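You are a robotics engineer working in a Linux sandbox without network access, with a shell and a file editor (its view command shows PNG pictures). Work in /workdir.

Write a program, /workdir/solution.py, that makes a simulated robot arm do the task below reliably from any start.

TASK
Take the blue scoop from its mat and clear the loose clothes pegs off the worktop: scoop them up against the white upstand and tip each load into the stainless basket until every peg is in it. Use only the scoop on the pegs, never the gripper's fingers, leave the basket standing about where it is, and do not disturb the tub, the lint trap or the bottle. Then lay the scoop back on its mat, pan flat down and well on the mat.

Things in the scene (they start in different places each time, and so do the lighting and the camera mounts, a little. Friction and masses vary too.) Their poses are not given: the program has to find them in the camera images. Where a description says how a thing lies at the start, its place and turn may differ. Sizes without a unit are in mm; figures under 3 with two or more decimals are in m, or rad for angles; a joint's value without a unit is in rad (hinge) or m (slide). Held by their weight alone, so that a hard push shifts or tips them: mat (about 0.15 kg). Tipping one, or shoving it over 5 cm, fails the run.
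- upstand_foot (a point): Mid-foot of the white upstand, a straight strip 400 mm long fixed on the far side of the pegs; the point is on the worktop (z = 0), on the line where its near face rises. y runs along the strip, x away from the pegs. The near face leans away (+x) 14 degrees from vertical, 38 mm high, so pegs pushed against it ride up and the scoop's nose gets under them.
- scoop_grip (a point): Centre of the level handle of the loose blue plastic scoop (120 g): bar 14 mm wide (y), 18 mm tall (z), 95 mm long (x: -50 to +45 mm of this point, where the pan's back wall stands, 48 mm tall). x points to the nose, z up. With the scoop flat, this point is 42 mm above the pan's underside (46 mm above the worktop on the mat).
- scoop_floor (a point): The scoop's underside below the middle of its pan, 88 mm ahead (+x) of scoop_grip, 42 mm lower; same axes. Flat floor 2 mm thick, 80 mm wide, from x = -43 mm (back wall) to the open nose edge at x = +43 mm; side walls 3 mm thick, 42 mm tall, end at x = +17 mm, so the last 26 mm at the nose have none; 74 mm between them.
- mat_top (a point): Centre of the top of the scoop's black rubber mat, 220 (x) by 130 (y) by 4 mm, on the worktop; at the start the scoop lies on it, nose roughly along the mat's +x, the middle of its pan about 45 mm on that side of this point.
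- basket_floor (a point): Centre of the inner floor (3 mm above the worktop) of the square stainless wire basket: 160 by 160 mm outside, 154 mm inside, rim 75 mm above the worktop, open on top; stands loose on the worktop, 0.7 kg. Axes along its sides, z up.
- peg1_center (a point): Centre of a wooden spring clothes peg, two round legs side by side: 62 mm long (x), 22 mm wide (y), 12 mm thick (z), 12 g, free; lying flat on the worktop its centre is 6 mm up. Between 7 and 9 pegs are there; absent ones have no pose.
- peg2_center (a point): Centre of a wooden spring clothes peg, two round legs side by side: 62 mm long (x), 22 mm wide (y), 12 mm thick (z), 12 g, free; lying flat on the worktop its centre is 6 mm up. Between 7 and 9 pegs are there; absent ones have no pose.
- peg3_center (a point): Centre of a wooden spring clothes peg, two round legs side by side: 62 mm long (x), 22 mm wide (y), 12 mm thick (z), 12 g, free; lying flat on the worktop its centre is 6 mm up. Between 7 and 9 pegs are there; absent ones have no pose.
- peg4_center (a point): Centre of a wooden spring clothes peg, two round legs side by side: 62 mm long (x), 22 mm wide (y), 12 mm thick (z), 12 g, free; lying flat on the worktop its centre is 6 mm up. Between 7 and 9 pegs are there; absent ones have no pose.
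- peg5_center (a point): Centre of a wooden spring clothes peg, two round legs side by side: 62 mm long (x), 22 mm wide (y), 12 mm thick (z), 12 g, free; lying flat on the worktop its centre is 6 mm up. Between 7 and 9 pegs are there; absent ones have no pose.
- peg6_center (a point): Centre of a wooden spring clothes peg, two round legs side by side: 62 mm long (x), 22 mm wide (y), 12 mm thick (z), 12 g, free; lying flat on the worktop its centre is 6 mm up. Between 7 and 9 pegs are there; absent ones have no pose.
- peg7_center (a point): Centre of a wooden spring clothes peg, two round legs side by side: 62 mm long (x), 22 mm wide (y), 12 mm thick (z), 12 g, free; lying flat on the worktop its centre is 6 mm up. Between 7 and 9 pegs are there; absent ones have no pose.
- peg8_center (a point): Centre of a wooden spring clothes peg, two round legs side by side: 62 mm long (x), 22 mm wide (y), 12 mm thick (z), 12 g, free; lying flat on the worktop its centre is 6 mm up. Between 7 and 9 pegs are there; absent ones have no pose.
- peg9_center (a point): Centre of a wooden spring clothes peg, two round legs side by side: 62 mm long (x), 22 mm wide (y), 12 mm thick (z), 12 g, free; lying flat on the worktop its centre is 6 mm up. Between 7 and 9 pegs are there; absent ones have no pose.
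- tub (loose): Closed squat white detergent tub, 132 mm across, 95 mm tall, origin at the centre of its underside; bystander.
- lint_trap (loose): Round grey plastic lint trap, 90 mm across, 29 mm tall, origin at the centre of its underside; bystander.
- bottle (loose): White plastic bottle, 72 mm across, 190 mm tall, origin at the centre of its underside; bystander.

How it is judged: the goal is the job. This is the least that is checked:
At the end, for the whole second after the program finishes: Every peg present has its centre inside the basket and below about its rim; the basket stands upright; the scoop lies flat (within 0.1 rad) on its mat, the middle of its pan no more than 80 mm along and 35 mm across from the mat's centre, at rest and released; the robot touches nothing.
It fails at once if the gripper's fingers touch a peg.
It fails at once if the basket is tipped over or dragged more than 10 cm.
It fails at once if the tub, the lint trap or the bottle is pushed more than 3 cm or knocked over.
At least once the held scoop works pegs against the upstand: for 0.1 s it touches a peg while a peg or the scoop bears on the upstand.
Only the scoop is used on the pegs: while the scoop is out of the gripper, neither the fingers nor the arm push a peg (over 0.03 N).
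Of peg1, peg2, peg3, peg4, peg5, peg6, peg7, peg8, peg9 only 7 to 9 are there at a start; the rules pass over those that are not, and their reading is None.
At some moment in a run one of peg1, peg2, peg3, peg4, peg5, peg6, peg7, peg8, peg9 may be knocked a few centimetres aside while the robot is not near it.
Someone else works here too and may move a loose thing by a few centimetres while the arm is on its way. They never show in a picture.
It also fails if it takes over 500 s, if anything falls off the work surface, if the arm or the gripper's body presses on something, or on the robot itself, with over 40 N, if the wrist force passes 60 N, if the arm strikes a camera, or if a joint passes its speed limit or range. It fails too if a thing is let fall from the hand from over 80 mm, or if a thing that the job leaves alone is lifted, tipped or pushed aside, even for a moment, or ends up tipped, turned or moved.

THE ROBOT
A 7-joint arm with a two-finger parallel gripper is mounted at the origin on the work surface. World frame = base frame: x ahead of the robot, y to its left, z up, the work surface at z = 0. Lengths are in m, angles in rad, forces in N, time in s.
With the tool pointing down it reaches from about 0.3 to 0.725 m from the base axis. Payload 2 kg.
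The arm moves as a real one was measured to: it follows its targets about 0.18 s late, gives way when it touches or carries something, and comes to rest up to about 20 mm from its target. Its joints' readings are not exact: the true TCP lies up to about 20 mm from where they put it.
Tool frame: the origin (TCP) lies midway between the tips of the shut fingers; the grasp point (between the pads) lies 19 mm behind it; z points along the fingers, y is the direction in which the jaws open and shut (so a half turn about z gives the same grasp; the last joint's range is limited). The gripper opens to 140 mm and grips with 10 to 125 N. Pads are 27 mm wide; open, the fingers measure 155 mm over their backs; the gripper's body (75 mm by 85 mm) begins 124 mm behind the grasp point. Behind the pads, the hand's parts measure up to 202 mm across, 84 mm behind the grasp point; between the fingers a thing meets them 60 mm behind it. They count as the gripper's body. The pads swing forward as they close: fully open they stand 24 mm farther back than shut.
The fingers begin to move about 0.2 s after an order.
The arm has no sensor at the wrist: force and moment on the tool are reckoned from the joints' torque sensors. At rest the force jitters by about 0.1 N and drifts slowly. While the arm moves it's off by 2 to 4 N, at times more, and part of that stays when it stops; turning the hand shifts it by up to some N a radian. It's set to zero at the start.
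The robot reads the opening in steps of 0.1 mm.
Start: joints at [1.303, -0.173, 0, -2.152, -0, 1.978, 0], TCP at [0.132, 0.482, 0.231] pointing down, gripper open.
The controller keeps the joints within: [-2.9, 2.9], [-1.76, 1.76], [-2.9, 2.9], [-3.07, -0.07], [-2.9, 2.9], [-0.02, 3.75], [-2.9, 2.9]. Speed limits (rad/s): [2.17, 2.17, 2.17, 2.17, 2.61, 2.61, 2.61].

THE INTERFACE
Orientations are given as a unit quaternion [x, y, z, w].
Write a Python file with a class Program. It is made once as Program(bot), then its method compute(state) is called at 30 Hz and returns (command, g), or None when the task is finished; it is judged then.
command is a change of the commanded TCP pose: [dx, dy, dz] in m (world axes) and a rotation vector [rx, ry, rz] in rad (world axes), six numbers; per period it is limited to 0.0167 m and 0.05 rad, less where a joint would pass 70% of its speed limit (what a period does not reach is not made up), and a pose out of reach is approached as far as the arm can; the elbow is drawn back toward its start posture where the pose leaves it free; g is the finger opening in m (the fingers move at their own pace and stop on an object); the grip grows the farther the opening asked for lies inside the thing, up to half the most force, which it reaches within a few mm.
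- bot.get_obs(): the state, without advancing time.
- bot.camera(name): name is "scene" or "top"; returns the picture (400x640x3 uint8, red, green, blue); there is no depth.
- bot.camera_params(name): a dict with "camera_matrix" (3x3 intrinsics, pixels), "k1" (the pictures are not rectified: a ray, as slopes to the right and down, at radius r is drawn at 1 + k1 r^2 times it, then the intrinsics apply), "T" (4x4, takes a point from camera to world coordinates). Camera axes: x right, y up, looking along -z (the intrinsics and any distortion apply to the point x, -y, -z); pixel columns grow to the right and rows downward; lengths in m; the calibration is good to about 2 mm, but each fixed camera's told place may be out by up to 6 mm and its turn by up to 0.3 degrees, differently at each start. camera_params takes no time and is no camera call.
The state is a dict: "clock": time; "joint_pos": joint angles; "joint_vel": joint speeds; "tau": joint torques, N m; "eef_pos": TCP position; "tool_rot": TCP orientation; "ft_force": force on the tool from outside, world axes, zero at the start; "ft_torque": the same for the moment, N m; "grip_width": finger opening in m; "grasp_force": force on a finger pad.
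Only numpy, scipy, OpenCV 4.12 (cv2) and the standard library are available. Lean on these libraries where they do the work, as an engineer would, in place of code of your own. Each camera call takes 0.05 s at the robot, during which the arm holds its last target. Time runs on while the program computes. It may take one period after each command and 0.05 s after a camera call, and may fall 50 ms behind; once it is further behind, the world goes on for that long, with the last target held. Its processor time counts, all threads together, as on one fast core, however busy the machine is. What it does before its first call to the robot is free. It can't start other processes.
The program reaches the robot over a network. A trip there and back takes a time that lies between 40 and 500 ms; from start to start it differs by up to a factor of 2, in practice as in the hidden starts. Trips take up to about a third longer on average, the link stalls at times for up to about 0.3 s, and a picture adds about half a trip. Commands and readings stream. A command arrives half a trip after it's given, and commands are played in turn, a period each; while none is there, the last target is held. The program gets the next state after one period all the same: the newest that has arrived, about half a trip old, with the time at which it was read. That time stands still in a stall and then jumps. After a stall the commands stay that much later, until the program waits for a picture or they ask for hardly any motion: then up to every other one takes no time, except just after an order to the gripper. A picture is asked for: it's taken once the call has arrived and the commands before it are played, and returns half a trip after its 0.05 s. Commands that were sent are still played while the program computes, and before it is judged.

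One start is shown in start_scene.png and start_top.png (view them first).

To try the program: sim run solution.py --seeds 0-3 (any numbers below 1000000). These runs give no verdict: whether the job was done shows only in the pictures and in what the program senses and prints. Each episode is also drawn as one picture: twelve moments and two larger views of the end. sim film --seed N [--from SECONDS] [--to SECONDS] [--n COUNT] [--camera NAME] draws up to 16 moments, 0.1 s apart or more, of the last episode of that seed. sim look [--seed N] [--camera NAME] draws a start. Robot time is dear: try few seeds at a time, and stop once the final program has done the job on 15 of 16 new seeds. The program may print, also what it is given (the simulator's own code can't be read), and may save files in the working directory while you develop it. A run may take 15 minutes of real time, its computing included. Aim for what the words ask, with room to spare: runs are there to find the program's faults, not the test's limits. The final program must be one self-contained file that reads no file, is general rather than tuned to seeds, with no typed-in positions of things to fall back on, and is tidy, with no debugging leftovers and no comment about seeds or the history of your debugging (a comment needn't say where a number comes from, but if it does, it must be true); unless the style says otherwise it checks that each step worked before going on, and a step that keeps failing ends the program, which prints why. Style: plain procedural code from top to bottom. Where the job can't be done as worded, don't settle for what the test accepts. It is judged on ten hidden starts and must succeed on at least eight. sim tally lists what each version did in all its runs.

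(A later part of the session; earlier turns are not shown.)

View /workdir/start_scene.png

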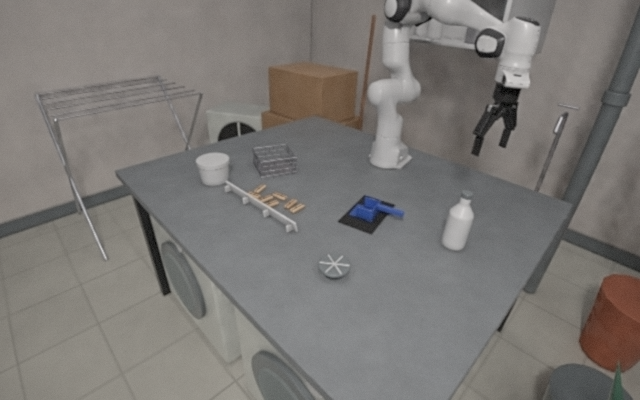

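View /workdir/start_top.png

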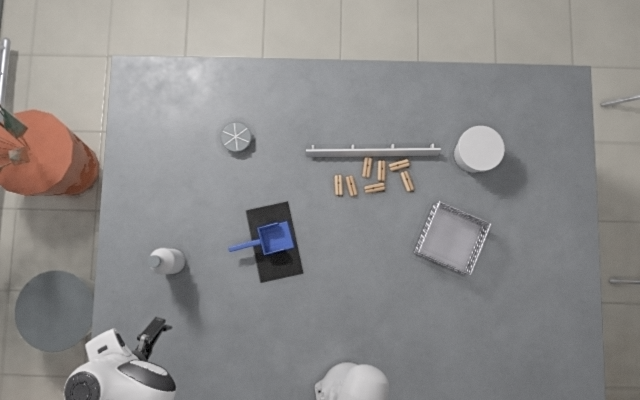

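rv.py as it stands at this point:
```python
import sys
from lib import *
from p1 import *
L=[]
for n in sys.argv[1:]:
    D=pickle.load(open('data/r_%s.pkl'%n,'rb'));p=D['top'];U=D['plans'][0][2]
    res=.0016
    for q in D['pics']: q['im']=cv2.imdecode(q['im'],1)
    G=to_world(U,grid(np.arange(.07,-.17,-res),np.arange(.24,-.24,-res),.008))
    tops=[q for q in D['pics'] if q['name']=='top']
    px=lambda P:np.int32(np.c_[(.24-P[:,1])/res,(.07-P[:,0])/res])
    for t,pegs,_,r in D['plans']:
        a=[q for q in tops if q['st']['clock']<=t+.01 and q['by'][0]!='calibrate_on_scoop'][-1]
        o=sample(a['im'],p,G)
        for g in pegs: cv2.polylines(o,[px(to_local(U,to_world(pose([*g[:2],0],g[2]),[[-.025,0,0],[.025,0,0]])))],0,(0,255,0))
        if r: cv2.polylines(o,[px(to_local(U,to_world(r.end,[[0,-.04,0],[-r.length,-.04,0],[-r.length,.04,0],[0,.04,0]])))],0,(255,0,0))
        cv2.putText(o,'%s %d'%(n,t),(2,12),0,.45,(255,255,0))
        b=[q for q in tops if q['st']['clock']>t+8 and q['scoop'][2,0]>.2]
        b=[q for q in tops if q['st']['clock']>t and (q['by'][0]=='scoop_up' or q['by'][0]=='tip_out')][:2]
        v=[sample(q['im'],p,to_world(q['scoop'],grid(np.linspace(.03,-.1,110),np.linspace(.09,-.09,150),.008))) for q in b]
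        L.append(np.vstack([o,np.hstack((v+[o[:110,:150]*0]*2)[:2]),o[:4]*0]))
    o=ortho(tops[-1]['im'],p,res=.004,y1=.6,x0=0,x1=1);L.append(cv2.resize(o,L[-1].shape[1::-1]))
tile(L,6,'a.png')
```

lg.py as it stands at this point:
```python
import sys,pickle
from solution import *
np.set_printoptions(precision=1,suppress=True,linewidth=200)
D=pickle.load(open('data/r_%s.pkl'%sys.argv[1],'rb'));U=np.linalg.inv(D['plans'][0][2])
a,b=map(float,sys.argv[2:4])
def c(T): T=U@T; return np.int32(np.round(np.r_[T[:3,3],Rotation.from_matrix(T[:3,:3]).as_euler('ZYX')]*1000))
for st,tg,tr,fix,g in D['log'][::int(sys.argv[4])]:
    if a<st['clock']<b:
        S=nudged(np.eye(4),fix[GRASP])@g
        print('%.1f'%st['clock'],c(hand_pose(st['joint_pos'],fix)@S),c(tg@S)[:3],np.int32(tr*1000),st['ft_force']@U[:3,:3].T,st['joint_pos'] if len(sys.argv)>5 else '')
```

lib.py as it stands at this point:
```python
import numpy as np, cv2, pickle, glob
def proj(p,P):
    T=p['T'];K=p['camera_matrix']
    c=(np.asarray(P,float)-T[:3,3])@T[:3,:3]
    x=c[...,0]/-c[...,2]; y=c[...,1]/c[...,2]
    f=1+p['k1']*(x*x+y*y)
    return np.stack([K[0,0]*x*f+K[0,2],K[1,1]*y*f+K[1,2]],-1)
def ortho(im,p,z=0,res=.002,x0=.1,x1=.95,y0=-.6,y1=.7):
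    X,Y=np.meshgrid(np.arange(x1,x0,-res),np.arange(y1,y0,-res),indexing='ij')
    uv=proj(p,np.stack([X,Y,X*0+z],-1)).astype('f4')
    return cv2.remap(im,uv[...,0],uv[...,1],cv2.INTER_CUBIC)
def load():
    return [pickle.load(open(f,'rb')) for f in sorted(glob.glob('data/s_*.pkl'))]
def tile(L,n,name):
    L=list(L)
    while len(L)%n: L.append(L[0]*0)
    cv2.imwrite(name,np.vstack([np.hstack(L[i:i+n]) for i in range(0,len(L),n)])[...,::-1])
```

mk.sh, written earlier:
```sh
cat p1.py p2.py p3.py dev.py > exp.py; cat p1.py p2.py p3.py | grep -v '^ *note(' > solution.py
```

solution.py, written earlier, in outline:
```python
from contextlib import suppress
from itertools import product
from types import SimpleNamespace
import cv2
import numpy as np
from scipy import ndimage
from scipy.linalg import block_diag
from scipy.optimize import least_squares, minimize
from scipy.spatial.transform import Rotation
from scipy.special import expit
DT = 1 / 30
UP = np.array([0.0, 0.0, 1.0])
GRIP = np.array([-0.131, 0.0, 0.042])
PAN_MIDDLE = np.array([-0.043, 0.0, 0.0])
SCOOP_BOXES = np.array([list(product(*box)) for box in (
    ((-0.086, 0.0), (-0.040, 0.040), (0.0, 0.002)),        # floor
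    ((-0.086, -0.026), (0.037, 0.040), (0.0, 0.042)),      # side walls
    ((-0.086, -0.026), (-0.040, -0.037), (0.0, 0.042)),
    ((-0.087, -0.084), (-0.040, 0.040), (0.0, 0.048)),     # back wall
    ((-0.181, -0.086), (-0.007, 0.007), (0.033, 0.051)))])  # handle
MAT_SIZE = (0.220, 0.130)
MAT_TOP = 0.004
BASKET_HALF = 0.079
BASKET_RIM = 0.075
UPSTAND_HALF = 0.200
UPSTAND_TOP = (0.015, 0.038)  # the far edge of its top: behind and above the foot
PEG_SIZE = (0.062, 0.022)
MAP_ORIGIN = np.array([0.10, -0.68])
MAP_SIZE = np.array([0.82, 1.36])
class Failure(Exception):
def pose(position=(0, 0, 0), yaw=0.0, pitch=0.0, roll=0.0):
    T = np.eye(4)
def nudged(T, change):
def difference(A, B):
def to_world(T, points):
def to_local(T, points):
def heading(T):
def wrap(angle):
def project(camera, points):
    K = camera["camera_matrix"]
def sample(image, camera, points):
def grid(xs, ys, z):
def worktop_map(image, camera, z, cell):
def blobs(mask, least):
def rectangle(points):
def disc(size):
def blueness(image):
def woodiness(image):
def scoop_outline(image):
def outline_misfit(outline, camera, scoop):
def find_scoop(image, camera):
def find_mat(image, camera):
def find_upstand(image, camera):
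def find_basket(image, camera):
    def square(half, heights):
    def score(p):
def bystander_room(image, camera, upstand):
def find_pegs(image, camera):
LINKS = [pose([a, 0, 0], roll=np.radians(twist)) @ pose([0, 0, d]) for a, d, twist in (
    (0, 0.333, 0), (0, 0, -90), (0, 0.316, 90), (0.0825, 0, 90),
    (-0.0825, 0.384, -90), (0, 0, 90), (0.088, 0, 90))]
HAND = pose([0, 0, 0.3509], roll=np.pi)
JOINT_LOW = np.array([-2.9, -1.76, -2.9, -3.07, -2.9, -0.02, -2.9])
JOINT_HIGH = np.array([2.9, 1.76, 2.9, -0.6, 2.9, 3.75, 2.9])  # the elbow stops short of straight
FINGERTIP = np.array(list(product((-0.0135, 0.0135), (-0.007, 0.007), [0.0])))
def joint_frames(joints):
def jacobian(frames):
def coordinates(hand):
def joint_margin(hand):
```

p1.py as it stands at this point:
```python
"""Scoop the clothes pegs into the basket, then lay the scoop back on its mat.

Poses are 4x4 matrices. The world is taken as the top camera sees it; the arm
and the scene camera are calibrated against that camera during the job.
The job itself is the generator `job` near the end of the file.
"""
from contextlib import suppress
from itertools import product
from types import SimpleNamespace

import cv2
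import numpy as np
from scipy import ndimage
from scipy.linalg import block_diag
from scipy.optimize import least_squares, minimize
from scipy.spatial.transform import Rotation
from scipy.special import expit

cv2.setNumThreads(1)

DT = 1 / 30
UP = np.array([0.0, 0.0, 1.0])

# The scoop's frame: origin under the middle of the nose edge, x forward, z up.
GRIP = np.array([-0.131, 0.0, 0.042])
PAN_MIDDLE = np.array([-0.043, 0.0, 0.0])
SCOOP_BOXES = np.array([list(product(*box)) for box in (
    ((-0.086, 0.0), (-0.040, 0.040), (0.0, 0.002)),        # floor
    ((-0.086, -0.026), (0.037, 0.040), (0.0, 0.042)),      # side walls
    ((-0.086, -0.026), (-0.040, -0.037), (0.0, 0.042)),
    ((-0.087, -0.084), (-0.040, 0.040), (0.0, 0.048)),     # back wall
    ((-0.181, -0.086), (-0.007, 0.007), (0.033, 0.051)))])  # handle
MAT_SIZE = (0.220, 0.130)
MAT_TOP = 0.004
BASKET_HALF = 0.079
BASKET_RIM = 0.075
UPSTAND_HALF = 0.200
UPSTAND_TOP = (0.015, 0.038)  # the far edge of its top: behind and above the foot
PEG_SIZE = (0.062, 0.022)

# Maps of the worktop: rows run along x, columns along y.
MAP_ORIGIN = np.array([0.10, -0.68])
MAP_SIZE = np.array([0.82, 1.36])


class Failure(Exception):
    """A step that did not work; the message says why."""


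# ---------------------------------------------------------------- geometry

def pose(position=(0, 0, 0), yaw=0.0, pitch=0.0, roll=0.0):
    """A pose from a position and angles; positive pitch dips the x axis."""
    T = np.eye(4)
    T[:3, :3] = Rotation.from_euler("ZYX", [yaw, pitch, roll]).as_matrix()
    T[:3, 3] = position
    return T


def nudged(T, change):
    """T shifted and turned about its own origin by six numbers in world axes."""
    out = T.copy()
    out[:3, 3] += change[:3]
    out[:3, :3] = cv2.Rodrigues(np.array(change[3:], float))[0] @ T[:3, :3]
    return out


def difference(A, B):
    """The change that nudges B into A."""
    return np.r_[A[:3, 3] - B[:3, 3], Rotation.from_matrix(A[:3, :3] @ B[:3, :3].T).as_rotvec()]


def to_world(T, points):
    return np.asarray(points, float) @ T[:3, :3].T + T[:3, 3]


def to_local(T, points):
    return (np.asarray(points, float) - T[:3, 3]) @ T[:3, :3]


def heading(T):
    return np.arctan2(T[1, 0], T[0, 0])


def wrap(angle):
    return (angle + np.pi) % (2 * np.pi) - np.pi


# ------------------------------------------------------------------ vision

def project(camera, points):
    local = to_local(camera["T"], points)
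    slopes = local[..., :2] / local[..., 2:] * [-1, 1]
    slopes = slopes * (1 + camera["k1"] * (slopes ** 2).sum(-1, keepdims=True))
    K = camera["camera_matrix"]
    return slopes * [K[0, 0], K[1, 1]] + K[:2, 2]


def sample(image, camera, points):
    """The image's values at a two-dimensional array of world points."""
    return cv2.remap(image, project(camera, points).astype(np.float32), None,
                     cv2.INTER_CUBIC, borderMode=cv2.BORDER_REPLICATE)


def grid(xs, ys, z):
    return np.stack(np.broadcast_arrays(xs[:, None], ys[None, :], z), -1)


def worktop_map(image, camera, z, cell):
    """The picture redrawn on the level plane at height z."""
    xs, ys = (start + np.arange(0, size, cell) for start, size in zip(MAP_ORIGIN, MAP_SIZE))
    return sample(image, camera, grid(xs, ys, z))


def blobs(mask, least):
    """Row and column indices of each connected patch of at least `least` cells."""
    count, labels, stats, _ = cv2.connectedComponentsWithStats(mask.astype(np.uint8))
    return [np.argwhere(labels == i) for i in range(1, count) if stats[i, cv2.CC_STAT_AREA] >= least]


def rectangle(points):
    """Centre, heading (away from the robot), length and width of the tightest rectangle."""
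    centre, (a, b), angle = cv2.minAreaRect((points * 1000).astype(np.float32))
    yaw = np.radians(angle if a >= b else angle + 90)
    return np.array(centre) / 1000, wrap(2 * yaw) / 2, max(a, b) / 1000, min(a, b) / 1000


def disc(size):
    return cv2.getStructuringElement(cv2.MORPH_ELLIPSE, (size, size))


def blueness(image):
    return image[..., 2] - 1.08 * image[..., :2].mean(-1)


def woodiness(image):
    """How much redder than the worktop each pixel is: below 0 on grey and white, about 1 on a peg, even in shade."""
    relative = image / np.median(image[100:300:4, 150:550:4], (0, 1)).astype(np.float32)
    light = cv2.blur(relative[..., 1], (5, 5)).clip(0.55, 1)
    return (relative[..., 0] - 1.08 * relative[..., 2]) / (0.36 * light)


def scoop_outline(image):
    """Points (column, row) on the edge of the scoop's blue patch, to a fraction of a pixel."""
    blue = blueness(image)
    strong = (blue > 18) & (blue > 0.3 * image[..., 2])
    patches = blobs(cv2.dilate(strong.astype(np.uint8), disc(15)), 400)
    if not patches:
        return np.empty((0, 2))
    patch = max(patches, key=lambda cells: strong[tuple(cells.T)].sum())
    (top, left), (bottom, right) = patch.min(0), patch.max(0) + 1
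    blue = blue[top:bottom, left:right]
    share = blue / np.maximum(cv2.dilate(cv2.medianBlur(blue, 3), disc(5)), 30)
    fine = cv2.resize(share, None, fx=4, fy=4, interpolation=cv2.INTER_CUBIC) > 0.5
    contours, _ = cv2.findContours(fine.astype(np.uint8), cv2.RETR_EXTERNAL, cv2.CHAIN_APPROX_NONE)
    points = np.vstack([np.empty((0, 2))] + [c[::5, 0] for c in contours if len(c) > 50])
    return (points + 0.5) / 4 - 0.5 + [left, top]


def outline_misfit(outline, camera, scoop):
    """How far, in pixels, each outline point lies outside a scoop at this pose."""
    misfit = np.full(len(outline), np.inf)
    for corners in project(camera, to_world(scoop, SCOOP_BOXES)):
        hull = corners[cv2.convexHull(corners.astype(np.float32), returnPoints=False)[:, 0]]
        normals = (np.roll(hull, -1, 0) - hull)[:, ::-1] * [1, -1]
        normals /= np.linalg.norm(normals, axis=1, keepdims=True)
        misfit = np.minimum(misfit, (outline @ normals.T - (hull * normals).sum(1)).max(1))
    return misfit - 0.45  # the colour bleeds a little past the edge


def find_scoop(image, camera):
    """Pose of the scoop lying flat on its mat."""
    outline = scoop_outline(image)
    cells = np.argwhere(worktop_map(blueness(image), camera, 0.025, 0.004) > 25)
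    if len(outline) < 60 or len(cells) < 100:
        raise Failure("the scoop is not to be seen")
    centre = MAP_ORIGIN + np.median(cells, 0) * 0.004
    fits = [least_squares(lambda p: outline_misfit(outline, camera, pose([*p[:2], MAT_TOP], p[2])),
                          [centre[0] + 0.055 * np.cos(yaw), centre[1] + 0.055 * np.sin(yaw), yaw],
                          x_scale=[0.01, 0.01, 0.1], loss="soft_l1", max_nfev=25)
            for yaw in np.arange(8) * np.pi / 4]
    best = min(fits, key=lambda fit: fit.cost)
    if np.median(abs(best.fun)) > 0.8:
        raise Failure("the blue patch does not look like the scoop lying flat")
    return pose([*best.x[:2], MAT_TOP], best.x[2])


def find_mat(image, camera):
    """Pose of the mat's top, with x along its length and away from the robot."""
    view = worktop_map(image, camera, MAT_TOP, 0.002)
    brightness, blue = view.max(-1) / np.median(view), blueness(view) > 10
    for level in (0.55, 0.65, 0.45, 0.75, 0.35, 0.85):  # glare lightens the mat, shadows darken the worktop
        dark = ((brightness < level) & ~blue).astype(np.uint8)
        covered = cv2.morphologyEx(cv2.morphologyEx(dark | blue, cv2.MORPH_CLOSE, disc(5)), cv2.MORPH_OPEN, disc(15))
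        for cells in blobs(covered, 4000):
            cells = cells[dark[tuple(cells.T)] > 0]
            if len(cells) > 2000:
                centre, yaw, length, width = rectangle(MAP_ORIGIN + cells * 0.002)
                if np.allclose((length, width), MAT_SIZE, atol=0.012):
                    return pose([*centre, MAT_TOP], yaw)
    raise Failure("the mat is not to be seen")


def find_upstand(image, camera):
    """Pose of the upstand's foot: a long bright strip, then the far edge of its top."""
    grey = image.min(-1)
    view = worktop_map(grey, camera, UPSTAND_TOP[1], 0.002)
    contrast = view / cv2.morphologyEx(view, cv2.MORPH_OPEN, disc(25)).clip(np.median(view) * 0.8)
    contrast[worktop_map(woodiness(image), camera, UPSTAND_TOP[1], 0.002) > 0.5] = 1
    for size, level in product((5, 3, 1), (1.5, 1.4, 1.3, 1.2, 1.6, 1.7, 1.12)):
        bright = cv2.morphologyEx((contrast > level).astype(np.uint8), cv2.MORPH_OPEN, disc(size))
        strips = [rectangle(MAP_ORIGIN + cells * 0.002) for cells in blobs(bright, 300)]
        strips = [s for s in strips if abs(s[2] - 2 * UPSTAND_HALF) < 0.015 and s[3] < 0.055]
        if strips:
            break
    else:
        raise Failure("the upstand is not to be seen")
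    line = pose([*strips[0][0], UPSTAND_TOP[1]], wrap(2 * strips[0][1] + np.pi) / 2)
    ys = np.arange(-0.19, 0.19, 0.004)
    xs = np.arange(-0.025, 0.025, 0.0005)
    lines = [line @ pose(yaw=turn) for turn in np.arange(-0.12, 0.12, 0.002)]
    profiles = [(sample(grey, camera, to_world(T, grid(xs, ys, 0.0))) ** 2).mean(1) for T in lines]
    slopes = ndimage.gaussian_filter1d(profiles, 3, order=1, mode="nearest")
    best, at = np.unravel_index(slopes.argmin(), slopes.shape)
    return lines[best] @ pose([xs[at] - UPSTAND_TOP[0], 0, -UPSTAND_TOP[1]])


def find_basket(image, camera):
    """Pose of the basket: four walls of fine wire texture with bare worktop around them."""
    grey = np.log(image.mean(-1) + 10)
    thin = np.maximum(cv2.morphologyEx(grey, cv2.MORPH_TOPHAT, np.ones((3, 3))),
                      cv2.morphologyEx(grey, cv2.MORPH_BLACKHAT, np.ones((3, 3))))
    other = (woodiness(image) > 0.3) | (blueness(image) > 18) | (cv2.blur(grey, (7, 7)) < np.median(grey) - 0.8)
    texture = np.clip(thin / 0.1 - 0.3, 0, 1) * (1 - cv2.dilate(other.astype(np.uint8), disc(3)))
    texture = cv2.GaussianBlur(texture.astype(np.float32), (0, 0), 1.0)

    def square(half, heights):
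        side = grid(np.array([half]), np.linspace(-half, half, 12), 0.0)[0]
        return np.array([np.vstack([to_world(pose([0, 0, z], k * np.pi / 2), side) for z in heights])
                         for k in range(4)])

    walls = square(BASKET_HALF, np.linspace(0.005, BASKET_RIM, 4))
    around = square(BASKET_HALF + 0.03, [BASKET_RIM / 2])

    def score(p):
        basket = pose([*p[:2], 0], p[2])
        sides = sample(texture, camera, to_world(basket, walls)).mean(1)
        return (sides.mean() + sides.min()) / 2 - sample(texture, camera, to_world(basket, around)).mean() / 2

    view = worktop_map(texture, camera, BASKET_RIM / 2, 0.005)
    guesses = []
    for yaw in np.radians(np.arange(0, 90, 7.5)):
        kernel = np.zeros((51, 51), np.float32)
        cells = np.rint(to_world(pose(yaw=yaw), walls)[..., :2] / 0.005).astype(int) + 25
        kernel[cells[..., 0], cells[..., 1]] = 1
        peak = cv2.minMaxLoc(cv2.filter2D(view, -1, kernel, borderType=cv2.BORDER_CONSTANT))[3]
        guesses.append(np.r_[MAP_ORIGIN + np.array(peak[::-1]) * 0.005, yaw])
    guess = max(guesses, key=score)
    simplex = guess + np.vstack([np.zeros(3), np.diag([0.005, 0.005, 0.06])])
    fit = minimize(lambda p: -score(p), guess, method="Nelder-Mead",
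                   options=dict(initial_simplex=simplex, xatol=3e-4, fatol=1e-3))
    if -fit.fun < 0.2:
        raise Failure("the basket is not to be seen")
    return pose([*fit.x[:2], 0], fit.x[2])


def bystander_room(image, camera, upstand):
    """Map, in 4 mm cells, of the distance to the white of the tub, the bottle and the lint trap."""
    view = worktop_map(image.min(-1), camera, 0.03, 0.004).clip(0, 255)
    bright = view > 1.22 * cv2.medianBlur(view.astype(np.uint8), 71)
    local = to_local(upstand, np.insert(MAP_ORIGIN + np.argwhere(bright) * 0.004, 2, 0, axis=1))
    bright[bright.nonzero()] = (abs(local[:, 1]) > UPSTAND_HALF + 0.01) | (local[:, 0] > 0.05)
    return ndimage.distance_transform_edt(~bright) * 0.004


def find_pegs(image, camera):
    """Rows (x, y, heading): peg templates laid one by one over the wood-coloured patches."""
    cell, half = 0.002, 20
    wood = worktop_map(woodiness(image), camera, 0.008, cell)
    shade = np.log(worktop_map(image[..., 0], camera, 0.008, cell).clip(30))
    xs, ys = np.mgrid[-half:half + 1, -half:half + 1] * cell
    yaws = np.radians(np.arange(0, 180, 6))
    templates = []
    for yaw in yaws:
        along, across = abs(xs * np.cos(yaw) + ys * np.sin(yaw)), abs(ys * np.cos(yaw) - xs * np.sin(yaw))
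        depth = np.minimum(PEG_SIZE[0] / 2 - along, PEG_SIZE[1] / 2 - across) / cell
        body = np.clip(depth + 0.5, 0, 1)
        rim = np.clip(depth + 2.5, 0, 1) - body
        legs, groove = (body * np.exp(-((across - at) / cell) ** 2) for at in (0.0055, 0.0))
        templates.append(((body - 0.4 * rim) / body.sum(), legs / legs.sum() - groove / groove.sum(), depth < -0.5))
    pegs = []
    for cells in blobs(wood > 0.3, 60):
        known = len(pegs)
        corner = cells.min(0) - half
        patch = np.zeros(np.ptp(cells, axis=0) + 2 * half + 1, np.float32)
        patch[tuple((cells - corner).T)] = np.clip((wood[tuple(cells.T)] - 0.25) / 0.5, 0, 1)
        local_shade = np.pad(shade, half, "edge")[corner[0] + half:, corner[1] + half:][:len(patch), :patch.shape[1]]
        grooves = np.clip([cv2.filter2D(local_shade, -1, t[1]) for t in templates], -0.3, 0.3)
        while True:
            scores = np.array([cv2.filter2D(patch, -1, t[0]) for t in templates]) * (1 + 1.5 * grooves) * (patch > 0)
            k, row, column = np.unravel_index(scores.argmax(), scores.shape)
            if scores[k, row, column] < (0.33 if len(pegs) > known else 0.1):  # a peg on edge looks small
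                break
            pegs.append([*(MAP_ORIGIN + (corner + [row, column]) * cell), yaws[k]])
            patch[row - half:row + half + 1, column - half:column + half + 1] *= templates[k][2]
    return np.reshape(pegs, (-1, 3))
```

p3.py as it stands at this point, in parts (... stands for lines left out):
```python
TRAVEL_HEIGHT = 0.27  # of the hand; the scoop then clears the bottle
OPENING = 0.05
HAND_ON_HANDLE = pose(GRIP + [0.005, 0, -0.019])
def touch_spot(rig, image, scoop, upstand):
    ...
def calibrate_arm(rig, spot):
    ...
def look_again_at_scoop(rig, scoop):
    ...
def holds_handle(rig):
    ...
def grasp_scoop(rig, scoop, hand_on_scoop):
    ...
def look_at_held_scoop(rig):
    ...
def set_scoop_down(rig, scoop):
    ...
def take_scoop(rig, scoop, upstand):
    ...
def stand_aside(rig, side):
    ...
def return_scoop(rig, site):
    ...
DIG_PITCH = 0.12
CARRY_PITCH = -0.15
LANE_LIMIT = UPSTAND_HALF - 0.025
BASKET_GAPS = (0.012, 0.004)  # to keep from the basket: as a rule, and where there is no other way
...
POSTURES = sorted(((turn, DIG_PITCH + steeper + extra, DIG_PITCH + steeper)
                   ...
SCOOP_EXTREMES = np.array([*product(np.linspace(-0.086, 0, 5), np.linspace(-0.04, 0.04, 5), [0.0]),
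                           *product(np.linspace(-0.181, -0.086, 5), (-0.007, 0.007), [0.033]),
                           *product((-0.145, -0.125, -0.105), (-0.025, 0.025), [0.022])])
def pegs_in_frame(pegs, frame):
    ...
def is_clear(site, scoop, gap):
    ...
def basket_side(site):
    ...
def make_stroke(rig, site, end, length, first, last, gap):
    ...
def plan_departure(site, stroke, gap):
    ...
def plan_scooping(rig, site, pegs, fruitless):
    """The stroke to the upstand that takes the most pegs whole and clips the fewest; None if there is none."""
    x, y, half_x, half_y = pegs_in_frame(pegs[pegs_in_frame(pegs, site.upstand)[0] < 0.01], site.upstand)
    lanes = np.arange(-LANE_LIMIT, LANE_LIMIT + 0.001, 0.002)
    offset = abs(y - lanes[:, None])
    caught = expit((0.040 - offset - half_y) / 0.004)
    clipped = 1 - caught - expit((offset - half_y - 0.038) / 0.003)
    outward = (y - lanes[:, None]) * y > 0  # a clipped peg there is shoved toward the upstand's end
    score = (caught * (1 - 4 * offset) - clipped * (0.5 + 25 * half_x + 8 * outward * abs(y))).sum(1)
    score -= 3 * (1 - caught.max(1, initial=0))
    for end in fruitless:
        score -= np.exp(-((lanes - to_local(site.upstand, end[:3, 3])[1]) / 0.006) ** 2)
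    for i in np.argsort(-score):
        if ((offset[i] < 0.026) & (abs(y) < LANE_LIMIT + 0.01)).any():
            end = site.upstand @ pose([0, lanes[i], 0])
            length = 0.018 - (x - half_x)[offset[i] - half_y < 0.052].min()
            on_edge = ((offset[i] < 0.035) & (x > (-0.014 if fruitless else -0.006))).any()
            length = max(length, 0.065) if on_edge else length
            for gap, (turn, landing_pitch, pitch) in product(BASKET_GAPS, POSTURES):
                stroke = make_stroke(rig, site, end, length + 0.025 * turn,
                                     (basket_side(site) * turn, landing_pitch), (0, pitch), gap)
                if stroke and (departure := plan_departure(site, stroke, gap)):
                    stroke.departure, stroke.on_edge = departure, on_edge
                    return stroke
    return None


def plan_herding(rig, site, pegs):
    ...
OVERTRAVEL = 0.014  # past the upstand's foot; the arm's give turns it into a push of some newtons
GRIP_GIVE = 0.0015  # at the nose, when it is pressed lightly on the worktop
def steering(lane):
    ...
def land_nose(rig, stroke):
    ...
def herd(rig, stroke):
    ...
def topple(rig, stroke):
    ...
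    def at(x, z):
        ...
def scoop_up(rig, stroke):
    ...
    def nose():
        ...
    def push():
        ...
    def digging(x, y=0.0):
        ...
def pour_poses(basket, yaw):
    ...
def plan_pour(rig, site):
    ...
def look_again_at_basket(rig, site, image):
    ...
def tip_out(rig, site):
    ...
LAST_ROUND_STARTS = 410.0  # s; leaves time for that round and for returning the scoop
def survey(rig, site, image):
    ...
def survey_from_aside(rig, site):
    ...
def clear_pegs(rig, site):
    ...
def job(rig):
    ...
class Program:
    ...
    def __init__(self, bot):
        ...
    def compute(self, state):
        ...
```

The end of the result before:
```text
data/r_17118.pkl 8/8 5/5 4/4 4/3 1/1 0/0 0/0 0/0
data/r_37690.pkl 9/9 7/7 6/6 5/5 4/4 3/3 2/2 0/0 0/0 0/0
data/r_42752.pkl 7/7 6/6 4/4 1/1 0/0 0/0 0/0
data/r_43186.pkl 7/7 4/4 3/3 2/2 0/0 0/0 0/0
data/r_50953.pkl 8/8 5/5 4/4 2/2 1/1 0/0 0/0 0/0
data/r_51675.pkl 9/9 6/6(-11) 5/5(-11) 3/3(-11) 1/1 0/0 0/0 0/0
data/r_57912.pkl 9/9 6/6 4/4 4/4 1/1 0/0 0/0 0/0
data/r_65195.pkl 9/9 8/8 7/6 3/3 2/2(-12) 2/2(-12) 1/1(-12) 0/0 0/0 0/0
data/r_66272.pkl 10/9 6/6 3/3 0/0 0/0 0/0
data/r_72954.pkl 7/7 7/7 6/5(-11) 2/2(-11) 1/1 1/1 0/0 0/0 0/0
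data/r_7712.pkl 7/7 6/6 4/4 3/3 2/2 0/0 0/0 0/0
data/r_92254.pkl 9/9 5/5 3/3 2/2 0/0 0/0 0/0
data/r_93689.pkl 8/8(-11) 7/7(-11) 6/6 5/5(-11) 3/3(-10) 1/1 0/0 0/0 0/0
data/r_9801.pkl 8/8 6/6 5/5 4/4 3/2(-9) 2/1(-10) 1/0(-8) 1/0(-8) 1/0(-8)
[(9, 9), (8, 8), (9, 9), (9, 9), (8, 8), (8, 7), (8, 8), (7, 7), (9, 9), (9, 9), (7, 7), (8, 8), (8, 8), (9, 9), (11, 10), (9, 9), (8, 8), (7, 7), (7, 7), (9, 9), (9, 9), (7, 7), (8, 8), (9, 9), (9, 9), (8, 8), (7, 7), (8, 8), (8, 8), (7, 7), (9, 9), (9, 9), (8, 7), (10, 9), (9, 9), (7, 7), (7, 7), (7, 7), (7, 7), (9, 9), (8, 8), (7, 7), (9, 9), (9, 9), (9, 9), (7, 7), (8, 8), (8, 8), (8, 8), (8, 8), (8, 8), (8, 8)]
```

```bash
cd /workdir; sed -i 's/(0.33 if len/(0.37 if len/' p1.py; sed -i 's/x > (-0.014 if fruitless else -0.006)/x > -0.013/' p3.py; sh mk.sh
cat exp.py - > exp2.py <<'E'

_su=scoop_up;_n=[0]
def scoop_up(rig,k):
    _n[0]+=1
    if _n[0]==1:
        k.pitch=.45;k.landing=k.end@pose([-k.length,0,0],pitch=.45)
        k.departure=[pose([.004,0,.012],pitch=.5),pose([-.02,0,.02],pitch=.6),pose([-.05,0,.03],pitch=.3)]
    yield from _su(rig,k)
    if _n[0]==9: raise Failure('test over')
E
sim run exp2.py --seeds 4,6 > o2.txt; sim run exp.py --seeds 42,50 > o1.txt; cat o2.txt o1.txt;  python3 rv.py $(cat o2.txt o1.txt | grep -o 'r_[0-9]*.pkl' | tr -dc '0-9\n')
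```

View /workdir/a.png

```text
seed 4: ran (227.52 s, 5.2 s of it while the program computed)
  peaks (forces smoothed over 0.04 s; joint_speed as a share of its limit): {'wrist_N': 9.78, 'joint_speed': 0.38}
  printed:
    1.6 lag 0.6396 [ 0.636 -0.014] [ 0.403 -0.307]
    15.7   cal [-11.2  -6.3  -5.7  -5.9  14.6  -1.6] grasp [0. 0. 0. 0. 0. 0.]
    32.2   cal [ 0.6  8.7 -2.9  4.1  0.  12.4] grasp [-3.5  0.5 -1.6 -0.6  8.6  2.8]
    39.3 PEGS 7 0.119 0.1405 [0.   0.12] 0.12 0.0 False
    56.0 pushed 0.0024 3.5545
    72.6 PEGS 7 -0.085 0.1331 [0.   0.12] 0.12 0.0 False
    86.4 pushed 0.0043 6.5775
    102.4 PEGS 5 0.001 0.1409 [0.   0.12] 0.12 0.0 False
    116.1 pushed 0.0047 7.6797
    132.3 PEGS 2 0.063 0.1378 [-0.    0.12] 0.12 0.0 False
    147.0 pushed 0.0049 3.6372
    163.2 PEGS 1 0.097 0.0432 [0.   0.12] 0.12 0.0 False
    178.6 pushed 0.0043 2.8532
    225.7 LAID 0.0306 0.0016
    Done: no peg is left on the worktop, and the scoop is back on its mat.
    c95 l78 l77 c71 c44 c88 c80 c78 c81 c75
    data/r_42752.pkl margin [1.597 0.912 2.453 0.378 2.325 1.099 1.447] trim [0.011 0.009 0.012 0.033 0.037 0.033]
seed 6: ran (301.85 s, 5.83 s of it while the program computed)
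  peaks (forces smoothed over 0.04 s; joint_speed as a share of its limit): {'wrist_N': 16.23, 'joint_speed': 0.42}; upsets: ['peg1 knocked at 21.8 s']
  printed:
    2.1 lag 0.775 [ 0.707 -0.046] [0.399 0.375]
    37.4   cal [ 1.9  6.2 -3.   5.4  8.   8.7] grasp [-1.   0.1 -1.7  1.1 10.3  1.4]
    44.1 PEGS 8 -0.125 0.1414 [-0.    0.12] 0.12 0.0 False
    60.5 pushed 0.0022 2.8681
    71.0 basket [-0.007  0.009]
    78.2 PEGS 8 0.109 0.1348 [-0.    0.12] 0.12 0.0 False
    92.0 down [-0.649 -1.085  3.073] -0.004
    97.2 pushed 0.0073 6.5553
    114.9 PEGS 6 0.043 0.1299 [-0.    0.12] 0.12 0.0 False
    131.5 pushed 0.0058 5.8091
    141.9 basket [-0.005  0.013]
    149.3 basket [ 0.004 -0.012]
    149.3 PEGS 4 -0.119 0.1341 [0.   0.12] 0.12 0.0 False
    149.3 TOPPLE
    176.9 pushed 0.0035 7.355
    194.7 PEGS 3 -0.029 0.1312 [-0.    0.12] 0.12 0.0 False
    194.7 TOPPLE
    222.7 pushed 0.0027 4.7274
    240.2 basket [ 0.005 -0.008]
    240.2 PEGS 1 -0.101 0.0466 [0.   0.12] 0.12 0.0 False
    254.5 pushed 0.0026 5.0288
    300.0 LAID 0.0326 0.0026
    Done: no peg is left on the worktop, and the scoop is back on its mat.
    c96 l75 l69 c76 c47 c56 c64 c61 c56 c67 c69
    data/r_93689.pkl margin [ 1.597  0.625  2.442 -0.104  2.315  1.146  1.488] trim [0.029 0.01  0.014 0.032 0.06  0.036]
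seed 4 drawn, picture: /workdir/pics/film_77_4.png
seed 6 drawn, picture: /workdir/pics/film_77_6.png
2 run
seed 42: ran (269.35 s, 5.6 s of it while the program computed)
  peaks (forces smoothed over 0.04 s; joint_speed as a share of its limit): {'wrist_N': 21.45, 'joint_speed': 0.36}; upsets: ['peg4 knocked at 36.7 s']
  printed:
    1.5 lag 0.6208 [ 0.652 -0.052] [ 0.489 -0.255]
    15.3   cal [-7.1 -0.2 -5.1 -3.4 12.2  1.6] grasp [0. 0. 0. 0. 0. 0.]
    46.4 PEGS 8 0.085 0.1398 [0.   0.12] 0.12 0.0 False
    49.9   cal [-6.5  1.  -1.2  3.   7.1  1.8] grasp [-2.2  0.1 -1.6  1.  11.1  4. ]
    60.3 pushed -0.0021 8.1692
    76.7 PEGS 6 0.155 0.0578 [0.   0.12] 0.12 0.0 False
    88.8 pushed -0.0012 9.6717
    105.6 PEGS 5 0.029 0.1105 [0.   0.12] 0.12 0.0 False
    120.5 pushed -0.0026 7.9406
    137.0 PEGS 4 -0.045 0.1479 [-0.25  0.12] 0.12 0.0 False
    153.6 pushed -0.0188 14.7053
    157.3  wiggled -0.0195 12.7778
    161.4  wiggled -0.0103 13.2627
    165.4  wiggled -0.0035 9.7293
    181.8 PEGS 3 0.017 0.0749 [0.   0.12] 0.12 0.0 False
    194.7 pushed -0.0023 10.7607
    211.3 PEGS 2 -0.047 0.0778 [-0.    0.12] 0.12 0.0 False
    225.4 pushed -0.0021 9.3104
    267.5 LAID 0.0287 -0.0033
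    Stopped: 1 peg(s) lie where the scoop cannot get at them.
    c97 l80 l64 c62 c71 c86 c74 c75 c75 c72 c76
    data/r_9801.pkl margin [1.597 1.091 2.433 0.449 2.408 1.08  0.186] trim [0.015 0.01  0.012 0.03  0.028 0.039]
seed 50: ran (168.55 s, 4.44 s of it while the program computed)
  peaks (forces smoothed over 0.04 s; joint_speed as a share of its limit): {'wrist_N': 15.81, 'joint_speed': 0.3}
  printed:
    1.8 lag 0.6958 [ 0.594 -0.108] [ 0.382 -0.293]
    16.7   cal [-12.5 -12.4  -4.5  -3.2  15.5  -9.1] grasp [0. 0. 0. 0. 0. 0.]
    38.6   cal [ 2.6 11.4 -2.   3.2 -5.2 18. ] grasp [-1.6  0.3 -1.9 -0.4  1.6  2.5]
    46.0 PEGS 9 0.121 0.1381 [-0.    0.12] 0.12 0.0 False
    59.7 pushed -0.0017 10.0508
    76.6 PEGS 8 0.063 0.1319 [-0.    0.12] 0.12 0.0 False
    91.2 pushed -0.0017 9.4688
    108.1 PEGS 7 -0.003 0.1373 [0.   0.12] 0.12 0.0 False
    122.8 pushed -0.0013 9.1633
    139.6 PEGS 3 -0.039 0.1435 [-0.25  0.12] 0.12 0.0 True
    Stopped: the scoop does not touch down.
    c87 l67 l67 c78 c74 c77 c77 c20
    data/r_65195.pkl margin [1.597 1.08  2.527 0.281 2.471 1.081 1.836] trim [0.01  0.009 0.012 0.025 0.041 0.025]
seed 42 drawn, picture: /workdir/pics/film_79_42.png
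seed 50 drawn, picture: /workdir/pics/film_79_50.png
2 run
```

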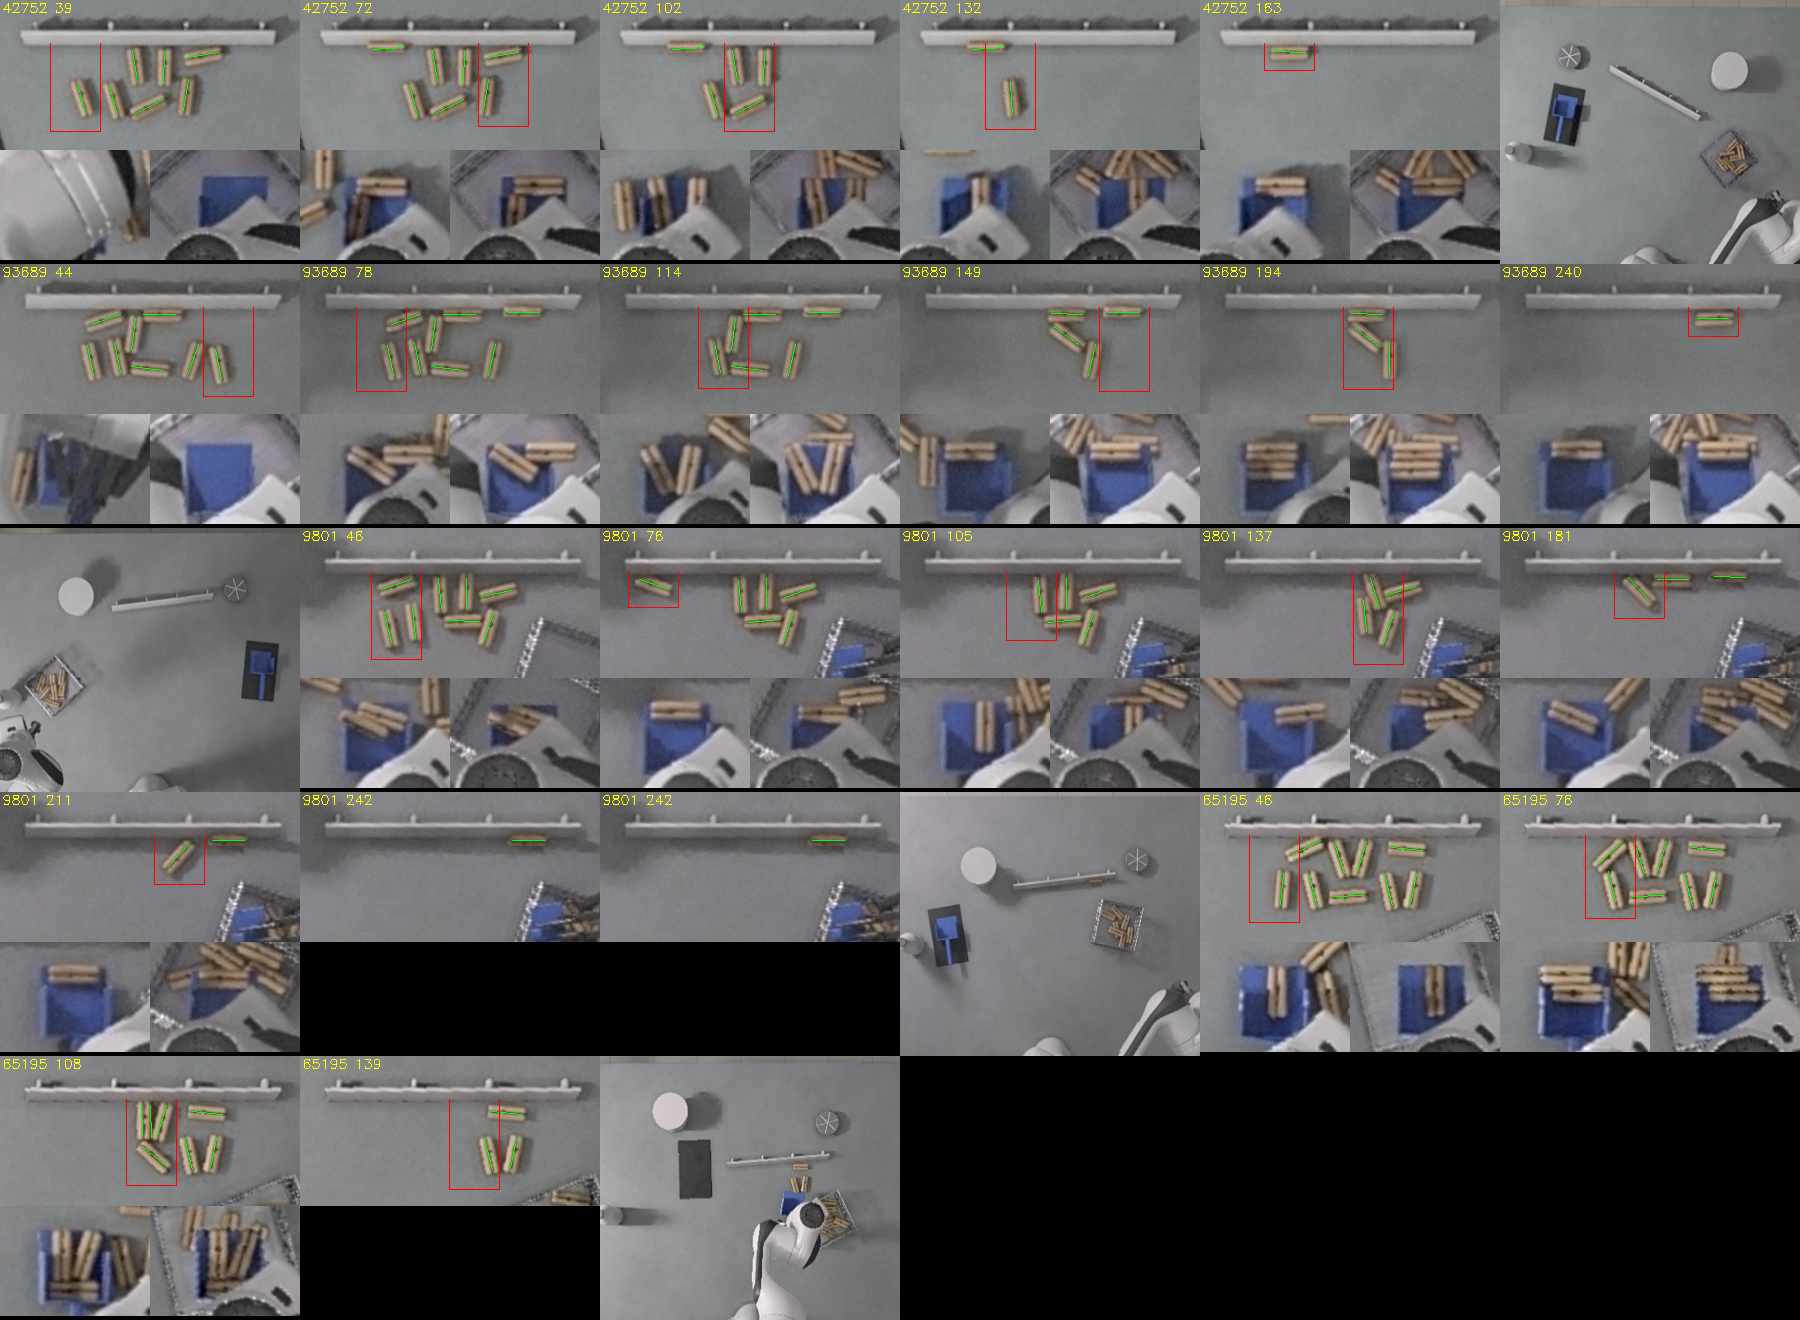

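```bash
cd /workdir; python3 lg.py 65195 142 158 15; cat > t3.py <<'E'
from lib import *
from solution import *
np.set_printoptions(precision=3,suppress=True)
D=pickle.load(open('data/r_65195.pkl','rb'));site=D['site'];k=D['plans'][-1][3]
P=to_local(site.basket,to_world(k.landing,SCOOP_EXTREMES));g=abs(P[:,:2]).max(1)-.079;i=np.argsort(g)[:6];print(np.c_[SCOOP_EXTREMES[i],g[i],P[i,2]],site.basket[:2,3],heading(site.basket))
b=find_basket(cv2.imdecode(D['pics'][0]['im'],1).astype('f4'),D['top']);print(b[:2,3],heading(b))
L=[]
for q in D['pics'][-2:]:
    im=cv2.imdecode(q['im'],1);u,v=np.int32(proj(D[q['name']],to_world(q['scoop'],[-.08,0,.03])));L.append(cv2.resize(im[v-45:v+45,u-45:u+45],None,fx=6,fy=6,interpolation=cv2.INTER_CUBIC))
tile(L,2,'a.png')
E
python3 t3.py
```

View /workdir/a.png

```text
142.1 [-185 -126  123 -971  196   -3] [-150  -69  122] [  0  -3   2  -8 -17 -14] [ 4.2 -0.3 -0.8] 
142.6 [-158  -89  121 -616  158    2] [-144  -39   92] [  0  -3   2 -14 -23 -16] [ 3.  -0.2 -1. ] 
143.1 [-145  -51  111 -332  123    0] [-144  -39   85] [  0  -3   3 -15 -25 -14] [4.  1.  0.2] 
143.6 [-149  -43   88 -289  112   -4] [-144  -39   85] [  1  -3   4 -13 -23   1] [ 3.   0.8 -0.3] 
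144.1 [-148  -41   89 -276  111   -2] [-144  -39   85] [  3  -3   3 -11 -20  15] [ 2.6  0.9 -0.3] 
144.6 [-147  -39   89 -260  111   -2] [-144  -39   85] [  5  -4   2 -10 -16  22] [ 2.3  1.7 -2.1] 
145.1 [-146  -38   87 -250  113   -1] [-144  -39   85] [  6  -4   1  -9 -13  24] [ 2.   1.7 -1.6] 
145.6 [-146  -37   85 -247  115    0] [-144  -39   85] [  7  -5   1  -8 -10  23] [ 2.3  0.7 -0.9] 
146.1 [-145  -38   84 -246  117    0] [-144  -39   83] [ 8 -5  1 -8 -9 22] [ 1.7  0.4 -1.1] 
146.6 [-143  -38   84 -246  118    1] [-144  -39   65] [ 9 -5  1 -8 -8 20] [ 2.1  1.  -1.6] 
147.1 [-140  -40   73 -245  120    2] [-144  -39   45] [ 8 -5  1 -8 -7 18] [ 2.7  2.5 -1.3] 
147.6 [-131  -44   68 -242  101   -3] [-144  -39   26] [ 6 -4  1 -8 -4 15] [1.4 2.8 7.4] 
148.1 [-124  -46   65 -239   77   -8] [-144  -39   22] [ 3 -1  0 -2  9 11] [ 1.7  3.7 14.5] 
148.6 [-128  -45   53 -237   88   -7] [-144  -39   22] [ 1  0 -2  2 23  6] [ 0.5  3.1 15.4] 
150.6 [-131  -44   47 -237  100   -4] [-144  -39   20] [-1  2 -5  6 32  0] [ 0.4 -0.4 14. ] 
151.1 [-133  -42   43 -239  108   -3] [-144  -39   20] [-3  4 -7  8 39 -4] [ 1.1  0.4 13.2] 
151.5 [-135  -39   38 -239  118   -1] [-144  -39   20] [ -6   5 -10   9  41  -9] [ 0.3  1.9 13.4] 
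152.1 [-158  -29    2 -242  179   13] [-144  -39   20] [ -5   3 -10   5  31 -13] [ 4.5  0.5 -1.8] 
152.6 [-156  -31    3 -246  174   12] [-144  -39   20] [ -3   1  -8  -4  13 -15] [ 4.1  1.2 -2.1] 
153.1 [-152  -33    4 -248  162   10] [-144  -39   20] [  0   0  -5 -12  -3 -15] [ 2.7  1.7 -1.3] 
153.6 [-149  -35    5 -248  150    8] [-144  -39   20] [  1  -2  -2 -18 -18 -15] [ 2.9  3.3 -1.7] 
154.1 [-145  -36    9 -248  133    5] [-144  -39   20] [  2  -3   0 -22 -26 -16] [ 2.1  2.7 -2. ] 
154.6 [-143  -37   13 -249  122    2] [-144  -39   20] [  3  -4   2 -24 -29 -16] [ 3.   3.2 -2.6] 
155.1 [-142  -38   16 -249  115    1] [-144  -39   20] [  2  -4   4 -24 -28 -16] [ 2.8  4.2 -3.3] 
155.6 [-141  -39   19 -250  110    0] [-144  -39   20] [  2  -4   5 -24 -26 -17] [ 2.4  4.2 -3.6] 
156.1 [-140  -40   21 -250  107    0] [-144  -39   12] [  2  -4   5 -24 -26 -17] [ 2.7  5.  -3.4] 
156.5 [-141  -39   20 -251  108    0] [-144  -39   -1] [  2  -4   5 -24 -26 -17] [ 3.1  4.5 -2.8] 
157.1 [-143  -39   15 -252  104   -2] [-144  -39   -7] [  2  -4   5 -24 -26 -17] [ 3.4  2.2 -1.6] 
157.6 [-144  -38    4 -252  103   -2] [-144  -39   -7] [  2  -4   5 -24 -26 -17] [ 3.7  3.1 -3.1] 
[[-0.043 -0.04   0.     0.005  0.005]
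 [-0.021 -0.04   0.     0.007  0.003]
 [-0.065 -0.04   0.     0.017  0.008]
 [-0.021 -0.02   0.     0.018  0.003]
 [-0.043 -0.02   0.     0.021  0.005]
 [ 0.    -0.04   0.     0.024  0.   ]] [ 0.38  -0.295] 0.45499906816603103
[ 0.382 -0.294] 0.4666200482534233
```

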